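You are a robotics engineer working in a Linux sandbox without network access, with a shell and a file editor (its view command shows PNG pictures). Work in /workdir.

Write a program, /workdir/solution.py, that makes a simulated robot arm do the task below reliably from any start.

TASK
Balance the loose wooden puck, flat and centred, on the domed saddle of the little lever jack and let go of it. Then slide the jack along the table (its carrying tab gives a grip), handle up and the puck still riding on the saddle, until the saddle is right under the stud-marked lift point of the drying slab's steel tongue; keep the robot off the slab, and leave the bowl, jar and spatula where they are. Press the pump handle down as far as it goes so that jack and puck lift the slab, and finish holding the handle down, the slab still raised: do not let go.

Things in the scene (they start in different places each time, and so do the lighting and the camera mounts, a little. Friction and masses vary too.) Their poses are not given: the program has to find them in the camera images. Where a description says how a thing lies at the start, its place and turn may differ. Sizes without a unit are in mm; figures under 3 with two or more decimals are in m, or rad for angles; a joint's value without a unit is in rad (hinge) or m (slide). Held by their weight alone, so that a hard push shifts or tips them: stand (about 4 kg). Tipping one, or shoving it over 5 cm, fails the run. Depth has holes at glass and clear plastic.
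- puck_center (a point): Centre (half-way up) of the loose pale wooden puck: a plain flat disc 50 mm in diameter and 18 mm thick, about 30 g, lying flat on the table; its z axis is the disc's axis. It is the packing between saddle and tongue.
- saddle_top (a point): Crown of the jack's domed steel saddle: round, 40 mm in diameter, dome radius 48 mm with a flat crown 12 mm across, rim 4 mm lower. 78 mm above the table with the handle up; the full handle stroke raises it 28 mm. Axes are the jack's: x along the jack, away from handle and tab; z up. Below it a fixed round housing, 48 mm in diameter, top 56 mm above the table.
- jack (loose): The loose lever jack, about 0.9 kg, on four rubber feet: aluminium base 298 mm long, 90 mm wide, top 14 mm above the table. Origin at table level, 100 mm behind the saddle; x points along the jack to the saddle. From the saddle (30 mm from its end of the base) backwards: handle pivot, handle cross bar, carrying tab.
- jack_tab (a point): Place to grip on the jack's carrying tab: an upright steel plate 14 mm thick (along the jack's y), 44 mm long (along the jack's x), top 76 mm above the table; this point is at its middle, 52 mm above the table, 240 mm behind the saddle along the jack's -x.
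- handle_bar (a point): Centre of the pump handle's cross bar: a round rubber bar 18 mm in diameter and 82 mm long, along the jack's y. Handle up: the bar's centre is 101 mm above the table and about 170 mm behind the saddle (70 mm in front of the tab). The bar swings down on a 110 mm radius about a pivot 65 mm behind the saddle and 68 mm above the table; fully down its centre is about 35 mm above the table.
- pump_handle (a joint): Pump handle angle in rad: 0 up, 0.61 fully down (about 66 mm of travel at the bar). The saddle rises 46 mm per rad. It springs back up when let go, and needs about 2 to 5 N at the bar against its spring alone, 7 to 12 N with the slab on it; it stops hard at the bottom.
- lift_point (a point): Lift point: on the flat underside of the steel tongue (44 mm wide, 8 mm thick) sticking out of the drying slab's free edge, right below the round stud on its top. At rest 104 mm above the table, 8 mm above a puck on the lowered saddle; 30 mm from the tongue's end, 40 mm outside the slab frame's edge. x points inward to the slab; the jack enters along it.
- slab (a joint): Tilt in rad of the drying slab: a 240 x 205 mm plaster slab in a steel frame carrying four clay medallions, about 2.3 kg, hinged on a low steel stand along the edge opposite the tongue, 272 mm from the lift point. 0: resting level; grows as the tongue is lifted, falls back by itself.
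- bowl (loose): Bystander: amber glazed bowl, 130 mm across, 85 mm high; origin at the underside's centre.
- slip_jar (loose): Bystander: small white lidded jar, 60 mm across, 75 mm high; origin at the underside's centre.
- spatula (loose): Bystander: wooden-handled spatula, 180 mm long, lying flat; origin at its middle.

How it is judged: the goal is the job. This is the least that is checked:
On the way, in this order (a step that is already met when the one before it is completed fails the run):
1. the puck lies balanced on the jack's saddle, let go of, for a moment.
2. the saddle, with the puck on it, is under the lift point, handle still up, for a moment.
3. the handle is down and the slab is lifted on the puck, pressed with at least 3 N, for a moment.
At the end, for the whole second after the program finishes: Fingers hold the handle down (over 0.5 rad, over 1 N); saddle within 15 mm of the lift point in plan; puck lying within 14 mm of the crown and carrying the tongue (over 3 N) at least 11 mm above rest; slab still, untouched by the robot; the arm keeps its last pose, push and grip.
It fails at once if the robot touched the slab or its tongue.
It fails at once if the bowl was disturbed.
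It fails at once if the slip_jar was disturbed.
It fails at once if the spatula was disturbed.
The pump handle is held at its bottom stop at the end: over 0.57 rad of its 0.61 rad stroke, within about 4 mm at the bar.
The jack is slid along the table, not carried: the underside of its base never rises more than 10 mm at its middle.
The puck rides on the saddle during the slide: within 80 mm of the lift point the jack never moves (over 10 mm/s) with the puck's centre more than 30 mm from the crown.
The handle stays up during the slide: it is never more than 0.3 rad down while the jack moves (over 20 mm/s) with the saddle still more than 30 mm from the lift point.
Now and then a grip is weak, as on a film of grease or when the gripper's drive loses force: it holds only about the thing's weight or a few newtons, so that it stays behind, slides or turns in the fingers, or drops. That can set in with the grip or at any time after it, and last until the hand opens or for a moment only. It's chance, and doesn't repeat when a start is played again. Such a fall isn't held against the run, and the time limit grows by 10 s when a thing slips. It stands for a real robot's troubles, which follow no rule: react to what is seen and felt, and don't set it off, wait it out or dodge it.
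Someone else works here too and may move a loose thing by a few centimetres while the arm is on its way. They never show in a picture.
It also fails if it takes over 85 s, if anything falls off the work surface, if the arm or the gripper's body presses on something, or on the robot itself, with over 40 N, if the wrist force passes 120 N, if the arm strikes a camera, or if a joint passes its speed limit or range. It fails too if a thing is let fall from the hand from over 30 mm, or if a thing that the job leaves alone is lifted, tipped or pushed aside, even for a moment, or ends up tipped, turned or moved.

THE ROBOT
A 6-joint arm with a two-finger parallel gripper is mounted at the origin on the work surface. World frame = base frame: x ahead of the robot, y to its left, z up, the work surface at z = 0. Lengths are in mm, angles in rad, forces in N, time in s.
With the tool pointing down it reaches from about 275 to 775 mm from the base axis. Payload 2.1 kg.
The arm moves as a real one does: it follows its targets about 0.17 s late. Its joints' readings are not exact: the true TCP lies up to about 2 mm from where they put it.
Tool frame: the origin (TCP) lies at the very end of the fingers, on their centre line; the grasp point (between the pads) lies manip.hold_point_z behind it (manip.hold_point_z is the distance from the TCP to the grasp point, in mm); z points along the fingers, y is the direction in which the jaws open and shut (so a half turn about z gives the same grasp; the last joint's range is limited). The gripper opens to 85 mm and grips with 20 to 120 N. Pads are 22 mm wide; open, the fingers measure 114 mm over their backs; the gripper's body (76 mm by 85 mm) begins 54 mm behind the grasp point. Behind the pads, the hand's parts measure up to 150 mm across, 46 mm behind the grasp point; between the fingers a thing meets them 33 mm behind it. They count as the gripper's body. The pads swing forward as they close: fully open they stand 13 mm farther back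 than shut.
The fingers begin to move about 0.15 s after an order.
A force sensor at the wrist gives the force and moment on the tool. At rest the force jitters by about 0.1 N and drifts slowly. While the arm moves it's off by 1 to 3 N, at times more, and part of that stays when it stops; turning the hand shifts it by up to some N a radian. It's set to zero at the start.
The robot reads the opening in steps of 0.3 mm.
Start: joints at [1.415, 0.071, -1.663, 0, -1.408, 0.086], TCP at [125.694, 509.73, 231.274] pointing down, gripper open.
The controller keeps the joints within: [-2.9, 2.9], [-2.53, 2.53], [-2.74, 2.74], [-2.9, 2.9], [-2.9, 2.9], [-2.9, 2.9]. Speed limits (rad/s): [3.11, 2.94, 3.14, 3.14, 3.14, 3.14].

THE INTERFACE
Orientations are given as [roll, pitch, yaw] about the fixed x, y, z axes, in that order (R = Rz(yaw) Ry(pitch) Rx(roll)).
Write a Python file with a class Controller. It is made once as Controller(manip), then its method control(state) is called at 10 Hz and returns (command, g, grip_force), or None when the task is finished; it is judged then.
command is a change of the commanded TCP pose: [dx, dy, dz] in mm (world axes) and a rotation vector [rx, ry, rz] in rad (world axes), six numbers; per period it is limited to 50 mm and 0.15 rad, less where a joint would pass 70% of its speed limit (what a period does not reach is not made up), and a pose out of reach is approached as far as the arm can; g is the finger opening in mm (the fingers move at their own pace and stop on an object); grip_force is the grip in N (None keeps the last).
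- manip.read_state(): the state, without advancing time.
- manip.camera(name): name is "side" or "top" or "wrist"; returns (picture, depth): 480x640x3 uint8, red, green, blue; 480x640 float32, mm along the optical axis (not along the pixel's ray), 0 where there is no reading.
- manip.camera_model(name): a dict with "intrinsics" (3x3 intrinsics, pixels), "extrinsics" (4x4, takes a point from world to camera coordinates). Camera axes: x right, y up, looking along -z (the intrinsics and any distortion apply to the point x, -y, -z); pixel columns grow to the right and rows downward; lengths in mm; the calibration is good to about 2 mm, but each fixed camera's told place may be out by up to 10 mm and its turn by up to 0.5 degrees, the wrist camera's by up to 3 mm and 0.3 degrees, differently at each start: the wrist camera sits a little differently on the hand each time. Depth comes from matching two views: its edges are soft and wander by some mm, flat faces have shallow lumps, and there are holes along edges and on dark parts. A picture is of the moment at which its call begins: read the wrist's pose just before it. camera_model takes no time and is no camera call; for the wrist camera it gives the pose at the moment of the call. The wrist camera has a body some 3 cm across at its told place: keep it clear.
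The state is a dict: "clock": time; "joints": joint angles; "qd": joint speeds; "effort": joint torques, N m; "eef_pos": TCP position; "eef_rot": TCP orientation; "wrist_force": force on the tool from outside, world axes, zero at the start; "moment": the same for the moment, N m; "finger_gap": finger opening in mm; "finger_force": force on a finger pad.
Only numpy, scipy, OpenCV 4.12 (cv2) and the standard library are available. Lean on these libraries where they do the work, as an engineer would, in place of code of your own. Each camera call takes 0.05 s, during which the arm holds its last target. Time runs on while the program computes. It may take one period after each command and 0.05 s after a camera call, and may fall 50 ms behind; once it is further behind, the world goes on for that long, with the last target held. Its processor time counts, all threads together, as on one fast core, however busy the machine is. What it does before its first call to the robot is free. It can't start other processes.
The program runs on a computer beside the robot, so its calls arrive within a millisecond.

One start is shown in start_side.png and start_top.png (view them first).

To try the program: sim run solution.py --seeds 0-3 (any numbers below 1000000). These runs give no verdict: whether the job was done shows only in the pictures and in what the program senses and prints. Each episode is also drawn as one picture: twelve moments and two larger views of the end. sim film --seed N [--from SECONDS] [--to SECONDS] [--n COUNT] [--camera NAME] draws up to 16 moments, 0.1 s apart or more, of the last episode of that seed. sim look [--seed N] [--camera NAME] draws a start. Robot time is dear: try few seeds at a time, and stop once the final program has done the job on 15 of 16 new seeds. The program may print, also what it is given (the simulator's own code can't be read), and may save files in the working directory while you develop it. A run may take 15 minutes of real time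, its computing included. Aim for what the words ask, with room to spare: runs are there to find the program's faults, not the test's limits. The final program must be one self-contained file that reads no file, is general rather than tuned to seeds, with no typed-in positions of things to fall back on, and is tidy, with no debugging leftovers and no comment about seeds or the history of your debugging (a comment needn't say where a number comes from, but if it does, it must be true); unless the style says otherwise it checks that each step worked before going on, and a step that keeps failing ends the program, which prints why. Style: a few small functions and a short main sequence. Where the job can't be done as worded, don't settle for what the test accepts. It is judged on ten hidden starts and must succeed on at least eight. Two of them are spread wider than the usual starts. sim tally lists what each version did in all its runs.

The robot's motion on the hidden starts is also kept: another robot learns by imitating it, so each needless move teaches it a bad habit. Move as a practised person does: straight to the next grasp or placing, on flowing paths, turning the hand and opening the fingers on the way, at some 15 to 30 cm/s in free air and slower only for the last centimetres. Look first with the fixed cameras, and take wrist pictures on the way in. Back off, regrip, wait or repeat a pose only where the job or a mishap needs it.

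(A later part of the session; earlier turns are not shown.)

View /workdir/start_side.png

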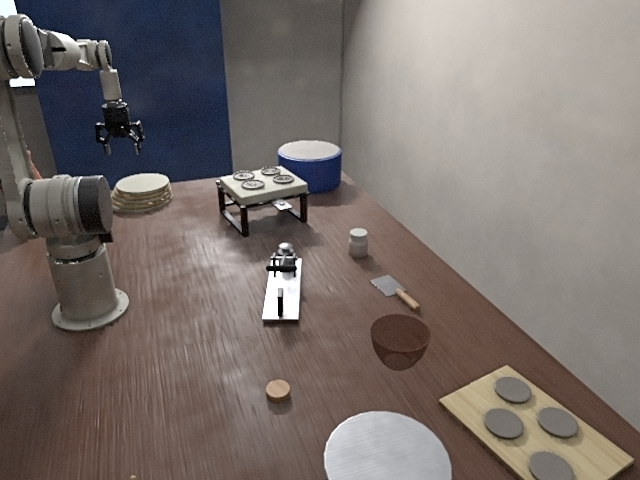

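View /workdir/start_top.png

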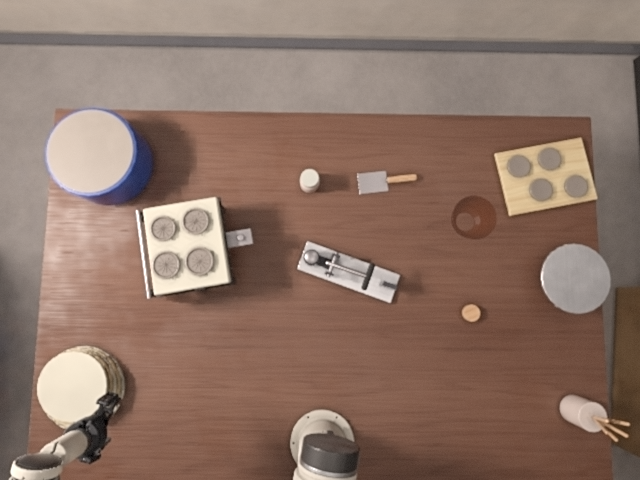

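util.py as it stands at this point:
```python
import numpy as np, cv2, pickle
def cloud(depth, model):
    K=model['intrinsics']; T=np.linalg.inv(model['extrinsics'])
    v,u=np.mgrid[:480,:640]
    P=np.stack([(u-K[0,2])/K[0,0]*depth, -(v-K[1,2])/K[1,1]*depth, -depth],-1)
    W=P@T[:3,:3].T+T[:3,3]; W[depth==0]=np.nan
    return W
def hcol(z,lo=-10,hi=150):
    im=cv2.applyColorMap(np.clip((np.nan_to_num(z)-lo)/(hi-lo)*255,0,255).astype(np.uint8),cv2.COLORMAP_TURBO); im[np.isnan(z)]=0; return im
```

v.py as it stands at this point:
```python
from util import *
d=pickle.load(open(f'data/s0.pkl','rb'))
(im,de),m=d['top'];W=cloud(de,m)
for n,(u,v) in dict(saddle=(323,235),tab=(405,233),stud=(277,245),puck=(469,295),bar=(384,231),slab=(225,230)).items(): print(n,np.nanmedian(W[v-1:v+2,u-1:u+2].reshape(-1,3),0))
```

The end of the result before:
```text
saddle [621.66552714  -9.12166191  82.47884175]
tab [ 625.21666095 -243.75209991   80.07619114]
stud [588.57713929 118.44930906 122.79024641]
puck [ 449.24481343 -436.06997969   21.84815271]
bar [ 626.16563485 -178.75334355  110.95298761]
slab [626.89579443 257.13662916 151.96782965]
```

```bash
cd /workdir; cat > explore.py <<'E'
import numpy as np, pickle
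from scipy.spatial.transform import Rotation as R
class Controller:
    def __init__(s, m): s.m=m; s.g=s.run(); s.log=[]; s.pics=[]
    def control(s, st):
        s.st=st
        return next(s.g,None)
    def go(s,goal,n,wait=6):
        a=s.cmd.copy(); goal=np.array(goal,float)
        for i in range(1,n+1+wait):
            t=min(i/n,1); p=a+(goal-a)*(3*t*t-2*t**3); d=p-s.cmd; s.cmd=p
            s.log.append(np.r_[s.st['clock'],p,s.st['eef_pos'],s.st['eef_rot'],s.st['wrist_force'],s.st['joints']])
            if i==n-5 or i==n+wait: s.snap()
            yield np.r_[d[:3],0,0,d[3]],85,None
    def snap(s):
        md=s.m.camera_model('wrist'); st=s.m.read_state(); s.pics.append((s.m.camera('wrist'),md,st))
    def run(s):
        s.cmd=np.r_[s.st['eef_pos'],s.st['eef_rot'][2]]
        yield from s.go([580,100,230,1.57],25)
        yield from s.go([620,-70,140,1.57],15)
        yield from s.go([620,-170,150,1.57],12)
        yield from s.go([620,-245,130,1.57],12)
        s.top=(s.m.camera('top'),s.m.camera_model('top')); s.side=(s.m.camera('side'),s.m.camera_model('side'))
        yield from s.go([450,-436,80,1.3],18)
        pickle.dump((s.log,s.pics,s.top,s.side),open('data/ex.pkl','wb'))
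E
sim run explore.py --seeds 0; cat > v.py <<'E'
from util import *
np.set_printoptions(suppress=True,precision=2,linewidth=200)
log,pics,top,side=pickle.load(open('data/ex.pkl','rb'))
print(np.array(log)[:55,:14]); print(np.array(log)[-1])
rows=[]
for k in (0,1,2,3,5,7,9):
    (im,de),m,st=pics[k]; rows.append(np.hstack([im[...,::-1],hcol(cloud(de,m)[...,2],-10,130)]))
rows.append(np.hstack([top[0][0][...,::-1],side[0][0][...,::-1]]))
cv2.imwrite('pics/a.png',np.vstack(rows[:4]));cv2.imwrite('pics/b.png',np.vstack(rows[4:]))
E
python3 v.py
```

View /workdir/pics/a.png

View /workdir/pics/b.png

```text
seed 0: ran (13.1 s)
  peaks (forces smoothed over 0.04 s; joint_speed as a share of its limit): {'wrist_N': 1.07, 'joint_speed': 0.29}
seed 0 drawn, picture: /workdir/pics/film_9_0.png
1 run
[[  0.   127.79 507.8  231.24   1.33 125.67 509.72 231.25  -3.14   0.     1.33   0.     0.     0.  ]
 [  0.1  133.93 502.27 231.22   1.33 125.7  509.72 231.33  -3.14  -0.     1.33  -0.22  -0.11   0.03]
 [  0.2  143.73 493.44 231.2    1.34 126.92 508.93 231.79  -3.14  -0.     1.33  -1.23   1.     0.1 ]
 [  0.3  156.84 481.61 231.16   1.35 131.19 504.71 231.41  -3.14   0.     1.33  -1.13   0.32   0.43]
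 [  0.4  172.92 467.11 231.12   1.35 139.24 497.45 231.22  -3.14   0.     1.34  -1.54   0.46   0.8 ]
 [  0.5  191.62 450.25 231.06   1.36 150.77 487.26 231.34  -3.14   0.     1.34  -0.6    0.5    0.49]
 [  0.6  212.58 431.34 231.01   1.38 165.26 474.42 231.49  -3.14  -0.     1.35  -1.63   0.16  -0.15]
 [  0.7  235.47 410.7  230.94   1.39 182.49 459.11 231.57  -3.14  -0.     1.36  -1.92   0.26  -0.03]
 [  0.8  259.92 388.65 230.88   1.4  202.22 441.69 231.65   3.14  -0.     1.37  -1.37   0.79  -1.03]
 [  0.9  285.6  365.5  230.81   1.41 224.11 422.45 231.71   3.14  -0.     1.38  -1.42  -0.65  -0.65]
 [  1.   312.14 341.56 230.73   1.43 247.69 401.4  231.75   3.14  -0.     1.39  -0.05   0.67  -1.37]
 [  1.1  339.21 317.14 230.66   1.44 272.65 379.05 231.77   3.14  -0.     1.41  -0.22   0.22  -0.62]
 [  1.2  366.46 292.57 230.59   1.46 298.67 355.72 231.77   3.14  -0.     1.42   1.21   1.89  -0.83]
 [  1.3  393.53 268.16 230.51   1.47 325.16 331.42 231.62   3.14  -0.     1.43  -2.52  -0.15  -0.58]
 [  1.4  420.08 244.22 230.44   1.49 351.8  306.64 231.6    3.14  -0.     1.45  -0.31   2.66  -0.97]
 [  1.5  445.75 221.07 230.37   1.5  378.72 282.18 231.68   3.14  -0.     1.46   0.35   1.92  -0.16]
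 [  1.6  470.21 199.01 230.3    1.51 405.34 258.   231.58   3.14  -0.     1.48  -0.16   1.83   0.47]
 [  1.7  493.09 178.38 230.24   1.52 431.28 234.4  231.5    3.14  -0.     1.49  -0.33   0.21  -0.32]
 [  1.8  514.05 159.47 230.18   1.54 456.19 211.69 231.4    3.14  -0.     1.5   -1.43   0.92  -0.64]
 [  1.9  532.75 142.61 230.13   1.54 479.93 190.28 231.26   3.14  -0.     1.51   0.63  -0.39  -0.09]
 [  2.05 548.83 128.11 230.09   1.55 508.29 163.86 230.3    3.14  -0.     1.53   1.44   0.19  -0.19]
 [  2.15 561.94 116.28 230.05   1.56 523.3  150.46 230.84   3.14  -0.     1.54  -1.44   1.37  -0.84]
 [  2.25 571.74 107.45 230.02   1.57 539.52 136.14 231.22   3.14  -0.     1.55   0.32   0.03   1.19]
 [  2.35 577.88 101.91 230.01   1.57 553.81 122.87 230.73   3.14  -0.     1.55   0.09  -0.09  -0.83]
 [  2.45 580.   100.   230.     1.57 565.2  112.26 230.34   3.14  -0.     1.56  -0.32   0.82  -0.52]
 [  2.55 580.   100.   230.     1.57 573.26 105.23 230.14   3.14  -0.     1.56  -0.17  -0.2   -0.15]
 [  2.65 580.   100.   230.     1.57 577.57 101.7  229.94   3.14  -0.     1.57   0.41  -0.09  -0.17]
 [  2.75 580.   100.   230.     1.57 579.08 100.71 230.09   3.14  -0.     1.57  -0.46   0.34  -0.63]
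 [  2.85 580.   100.   230.     1.57 579.55 100.65 230.46   3.14  -0.     1.57  -0.6   -0.18  -0.17]
 [  2.95 580.   100.   230.     1.57 579.75 100.6  230.55   3.14  -0.     1.57  -0.39   0.19  -0.21]
 [  3.05 580.   100.   230.     1.57 579.85 100.43 230.37   3.14  -0.     1.57  -0.25   0.01  -0.2 ]
 [  3.2  580.51  97.83 228.85   1.57 579.94 100.19 230.14   3.14  -0.     1.57  -0.35  -0.07  -0.23]
 [  3.3  581.94  91.74 225.63   1.57 579.98 100.   230.04   3.14  -0.     1.57  -0.21   0.16  -0.41]
 [  3.4  584.16  82.32 220.64   1.57 580.37  98.66 229.7    3.14  -0.     1.57  -0.92   0.11   0.27]
 [  3.5  587.02  70.18 214.21   1.57 581.8   94.53 227.77   3.14  -0.     1.57  -0.15   1.21  -0.35]
 [  3.6  590.37  55.93 206.67   1.57 583.45  86.78 223.37   3.14  -0.     1.57  -1.26   0.69  -1.22]
 [  3.7  594.08  40.16 198.32   1.57 585.89  76.02 217.51   3.14  -0.     1.57  -0.56  -0.09   0.41]
 [  3.8  598.    23.49 189.49   1.57 588.94  62.91 210.53   3.14  -0.     1.57   0.12  -0.24   0.78]
 [  3.9  602.     6.51 180.51   1.57 592.43  48.06 202.65  -3.14  -0.     1.57  -0.06  -0.38  -1.37]
 [  4.   605.92 -10.16 171.68   1.57 596.21  32.04 194.13  -3.14  -0.     1.57  -1.76   1.21  -0.24]
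 [  4.1  609.63 -25.93 163.33   1.57 600.01  15.41 185.17  -3.14  -0.     1.57   0.15  -0.65   0.05]
 [  4.25 612.98 -40.18 155.79   1.57 604.19  -6.49 172.69  -3.14   0.     1.57  -0.23  -0.98   0.49]
 [  4.35 615.84 -52.32 149.36   1.57 607.83 -18.26 167.1   -3.14  -0.     1.57  -0.36  -0.53  -1.04]
 [  4.45 618.06 -61.74 144.37   1.57 611.32 -31.93 160.16   3.14  -0.     1.57   0.38   0.89  -1.05]
 [  4.55 619.49 -67.83 141.15   1.57 614.17 -45.13 152.94  -3.14  -0.     1.57   0.7    1.27  -1.12]
 [  4.65 620.   -70.   140.     1.57 616.55 -55.98 147.08  -3.14  -0.     1.57   0.24  -0.2   -0.72]
 [  4.75 620.   -70.   140.     1.57 618.34 -63.72 143.05  -3.14   0.     1.57  -0.68  -1.18   0.37]
 [  4.85 620.   -70.   140.     1.57 619.35 -67.89 140.92  -3.14   0.     1.57  -0.21  -0.71  -0.62]
 [  4.95 620.   -70.   140.     1.57 619.84 -69.21 140.4   -3.14   0.     1.57  -0.27   0.39  -0.4 ]
 [  5.05 620.   -70.   140.     1.57 620.09 -69.39 140.5    3.14   0.     1.57  -0.72   0.18  -0.21]
 [  5.15 620.   -70.   140.     1.57 620.15 -69.49 140.49   3.14   0.     1.57  -0.9    0.18  -0.47]
 [  5.25 620.   -70.   140.     1.57 620.11 -69.64 140.32   3.14   0.     1.57  -0.77  -0.41  -0.12]
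 [  5.4  620.   -71.97 140.2    1.57 620.05 -69.85 140.12   3.14   0.     1.57  -0.73   0.44  -0.48]
 [  5.5  620.   -77.41 140.74   1.57 620.03 -70.03 140.08   3.14   0.     1.57  -0.86   0.09  -0.44]
 [  5.6  620.   -85.62 141.56   1.57 620.18 -71.26 140.23   3.14   0.     1.57  -0.82   0.36  -0.06]]
[  11.65  450.   -436.     80.      1.3   450.33 -435.76   80.17    3.14    0.      1.3    -0.3     0.42    0.08   -0.7     0.48   -1.49   -0.     -1.17   -2.  ]
```

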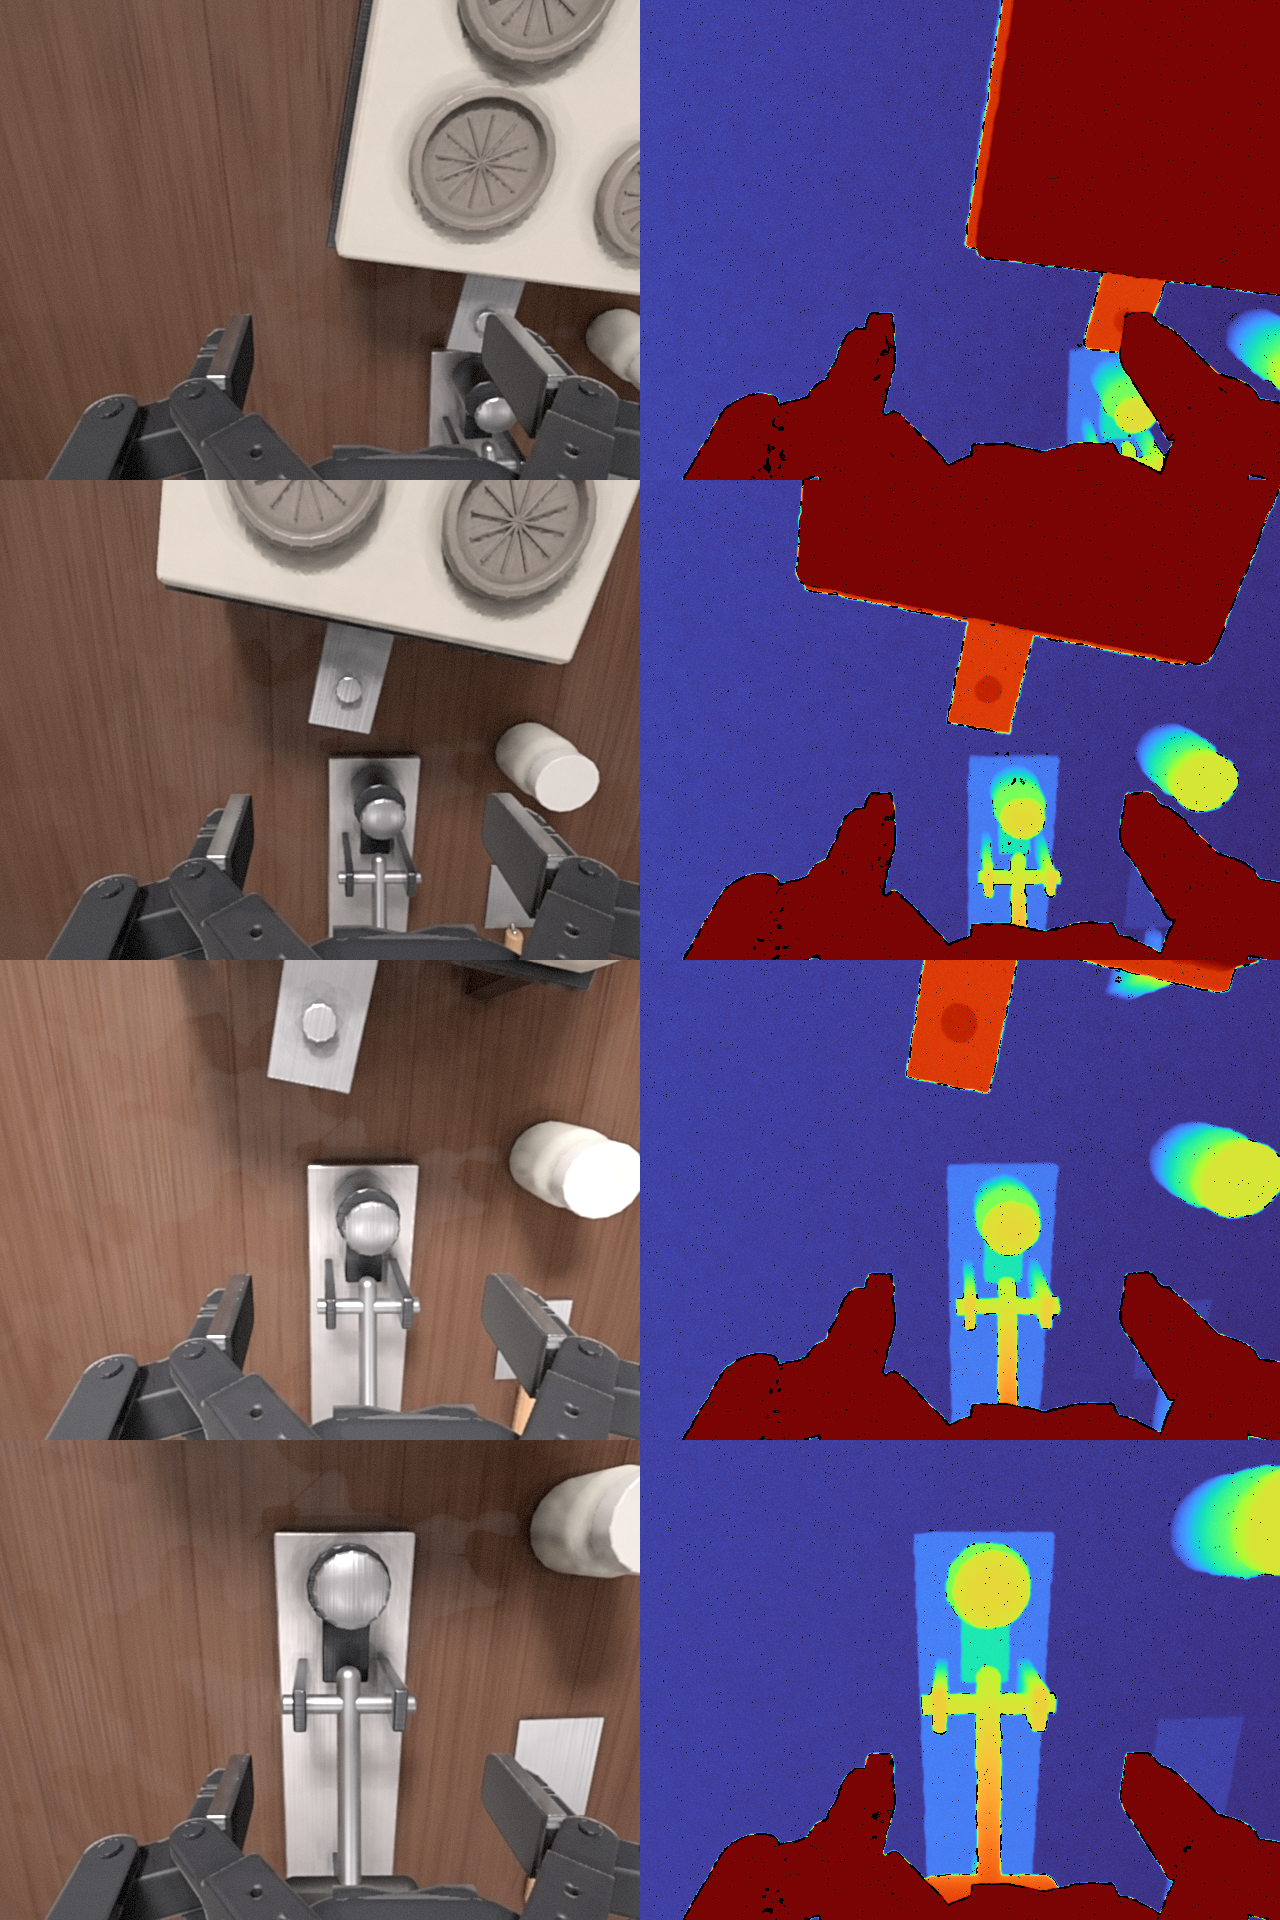

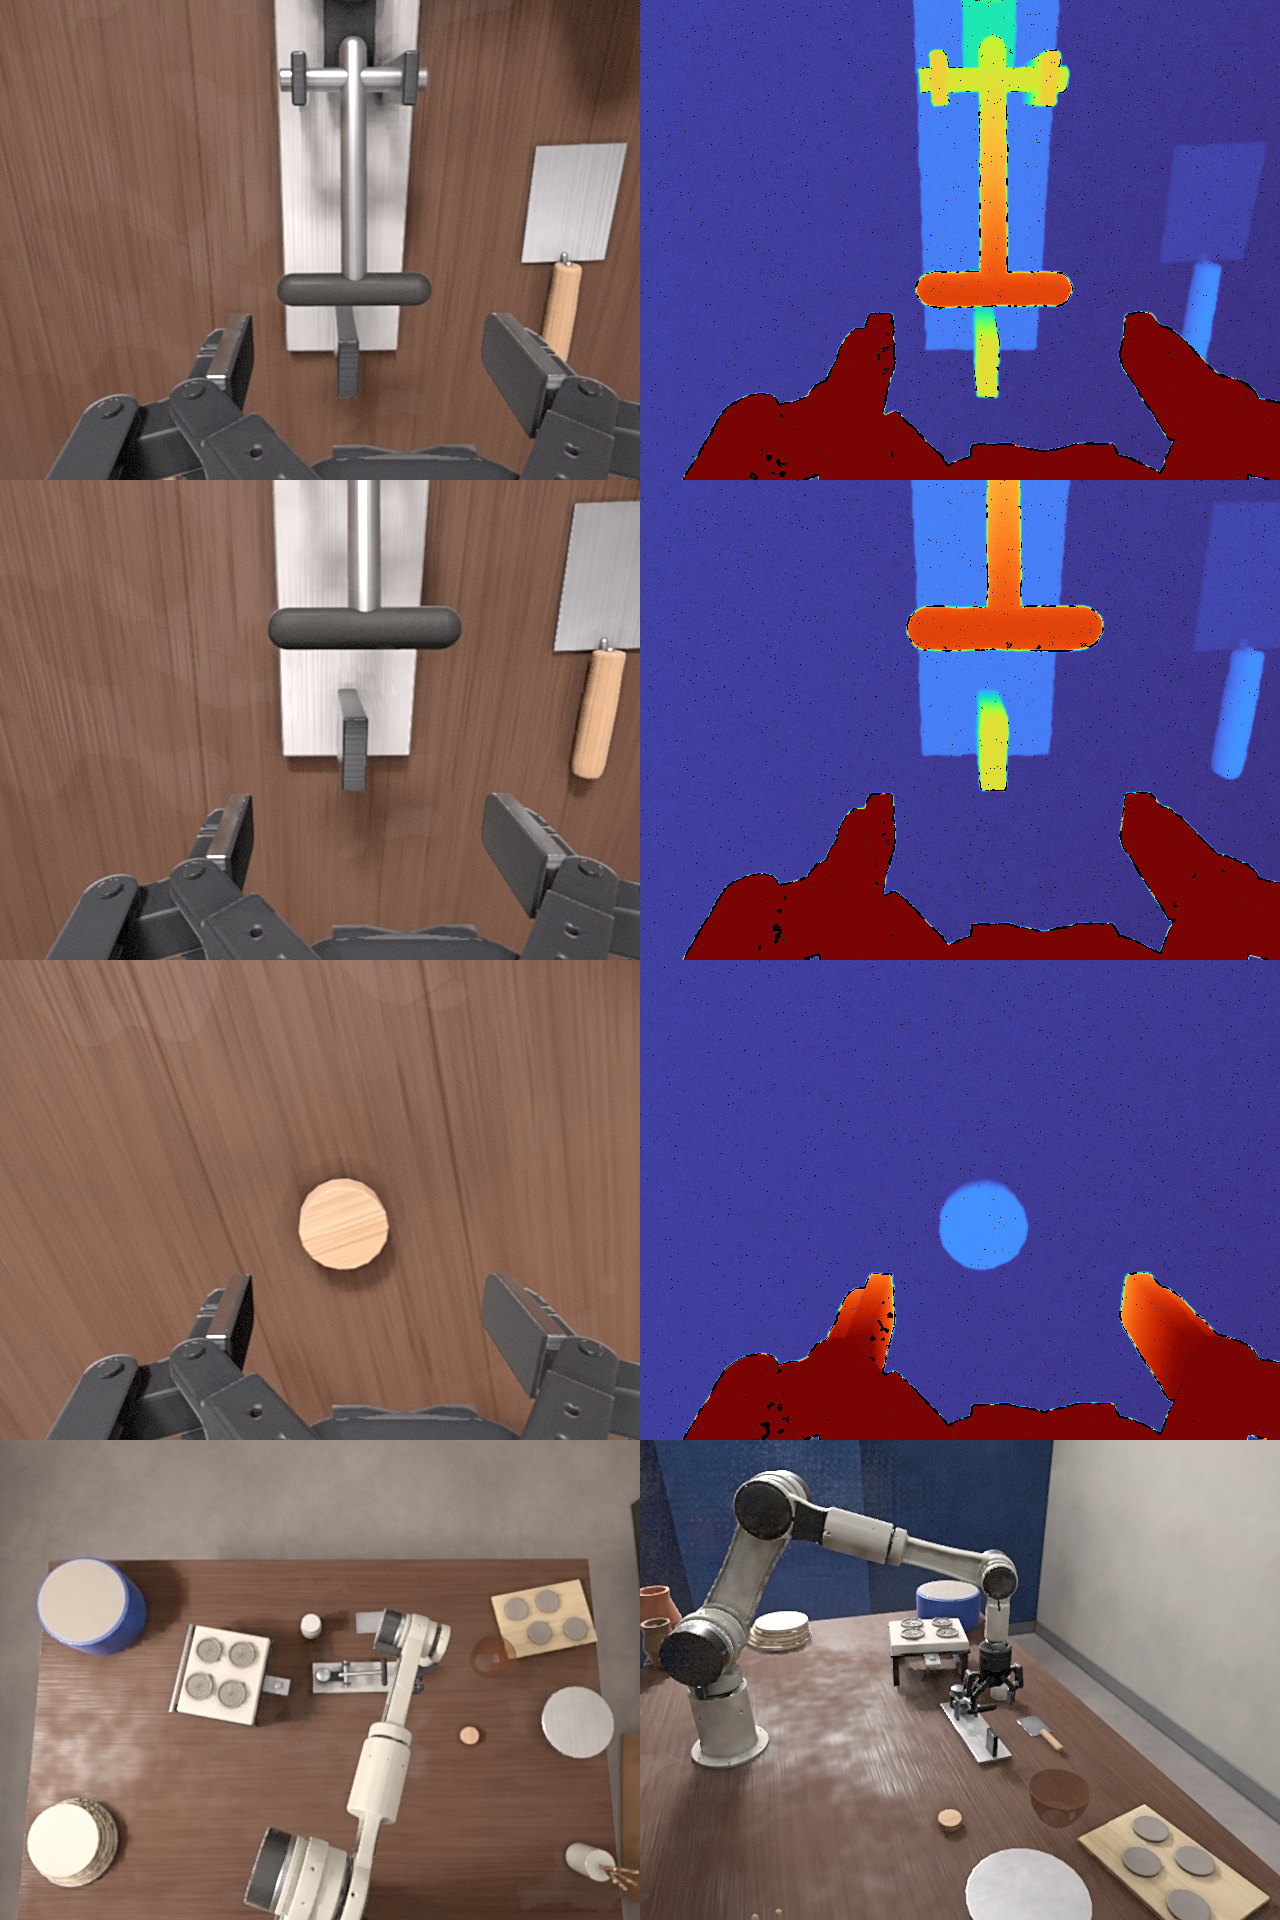

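```bash
cd /workdir; cat > v.py <<'E'
from util import *
np.set_printoptions(suppress=True,precision=1,linewidth=220)
log,pics,top,side=pickle.load(open('data/ex.pkl','rb'))
C={}
for k in range(10):
    (im,de),m,st=pics[k]; W=cloud(de,m); W=W[np.isfinite(W[...,2])]; C[k]=W[W[:,2]<st['eef_pos'][2]-3]
    t=C[k][np.abs(C[k][:,2])<6]; c=t.mean(0); print(k,c,np.linalg.lstsq(np.c_[t[:,:2]-c[:2],np.ones(len(t))],t[:,2],rcond=None)[0]*[1000,1000,1])
for k in (1,2,3,4):
    P=C[k]; s=P[(np.hypot(P[:,0]-621,P[:,1]+9)<32)&(P[:,2]>69)]; print('saddle',k,cv2.minEnclosingCircle(s[:,:2].astype('f4')),np.percentile(s[:,2],95))
for k in (1,2):
    P=C[k]; s=P[(np.hypot(P[:,0]-588,P[:,1]-118)<22)&(P[:,2]>114)]; print('stud',k,s.mean(0),np.ptp(s,axis=0))
    S=s.mean(0)
P=C[7];t=P[(np.hypot(P[:,0]-625,P[:,1]+245)<32)&(P[:,2]>70)];print(cv2.minAreaRect(t[:,:2].astype('f4')))
T=np.array(cv2.minAreaRect(t[:,:2].astype('f4'))[0])
P=C[3]; s=P[(np.hypot(P[:,0]-621,P[:,1]+9)<32)&(P[:,2]>69)]; O=np.array(cv2.minEnclosingCircle(s[:,:2].astype('f4'))[0])
a=(O-T)/np.linalg.norm(O-T);print(np.linalg.norm(O-T),np.arctan2(a[1],a[0]))
def draw(P,x0,x1,f):
    out=[]
    for ax,lo,hi in ((1,-130,130),(2,-5,170)):
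        im=np.full((int((hi-lo)*f),int((x1-x0)*f)),np.nan); Q=P[np.argsort(P[:,2])]
        i=((hi-Q[:,ax])*f).astype(int);j=((Q[:,0]-x0)*f).astype(int);ok=(i>=0)&(i<im.shape[0])&(j>=0)&(j<im.shape[1])
        im[i[ok],j[ok]]=Q[ok,2] if ax==1 else np.abs(Q[ok,1])*2
        im=hcol(im,-10,170)
        for x in range(x0,x1,20): cv2.line(im,(int((x-x0)*f),0),(int((x-x0)*f),im.shape[0]),(120,120,120)); cv2.putText(im,str(x),(int((x-x0)*f),12),0,.4,(255,255,255))
        for y in range(-120,hi,20): cv2.line(im,(0,int((hi-y)*f)),(im.shape[1],int((hi-y)*f)),(120,120,120)); cv2.putText(im,str(y),(0,int((hi-y)*f)),0,.4,(255,255,255))
        out.append(im)
    return np.vstack(out)
P=np.vstack([C[k] for k in range(1,8)]);P=np.c_[(P[:,:2]-O)@np.array([[a[0],-a[1]],[a[1],a[0]]]),P[:,2]]
cv2.imwrite('pics/a.png',draw(P[np.abs(P[:,1])<60],-280,60,4)[280:])
y=np.radians(80.3);a=np.array([np.cos(y),np.sin(y)])
W=cloud(top[0][1],top[1]);W=W[np.isfinite(W[...,2])]
P=np.vstack([C[k] for k in range(0,3)]);P=np.c_[(P[:,:2]-S[:2])@np.array([[a[0],-a[1]],[a[1],a[0]]]),P[:,2]]
W=np.c_[(W[:,:2]-S[:2])@np.array([[a[0],-a[1]],[a[1],a[0]]]),W[:,2]-5]
cv2.imwrite('pics/b.png',np.hstack([draw(P[np.abs(P[:,1])<140],-60,300,2.5),cv2.dilate(draw(W[np.abs(W[:,1])<140],-60,300,2.5),np.ones((2,2)))]))
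E
python3 v.py
```

View /workdir/pics/a.png

View /workdir/pics/b.png

```text
0 [353.8 148.5  -1.5] [-6.1  0.9 -1.5]
1 [507.3  35.2  -1.9] [-6.   0.6 -1.9]
2 [559.    2.4  -2. ] [-5.9  1.2 -2. ]
3 [584.9 -67.5  -1.9] [-5.   0.8 -1.9]
4 [ 586.  -106.2   -1.8] [-4.6  1.  -1.8]
5 [ 590.7 -180.5   -1.9] [-4.3  1.9 -1.9]
6 [ 589.7 -204.3   -1.9] [-3.9  2.4 -1.9]
7 [ 589.9 -254.6   -1.8] [-3.7  3.5 -1.8]
8 [ 487.4 -352.4   -1.9] [-4.8  2.8 -1.9]
9 [ 434.2 -415.    -1.9] [-4.4  3.2 -1.9]
saddle 1 ((624.340087890625, -10.38968276977539), 26.816003799438477) 75.60785787360899
saddle 2 ((625.915771484375, -10.26453685760498), 27.503934860229492) 76.03298335907412
saddle 3 ((619.3330078125, -13.640886306762695), 19.774961471557617) 76.2708604287482
saddle 4 ((619.8104248046875, -13.388525009155273), 19.941646575927734) 76.37494000630986
stud 1 [581.4 113.5 116.6] [17.2 17.8  4.6]
stud 2 [582.4 113.5 116.9] [17.1 17.7  7.3]
((621.387451171875, -252.75836181640625), (13.446168899536133, 43.818450927734375), 0.8378430008888245)
239.12630100351123 1.5793878896039384
```

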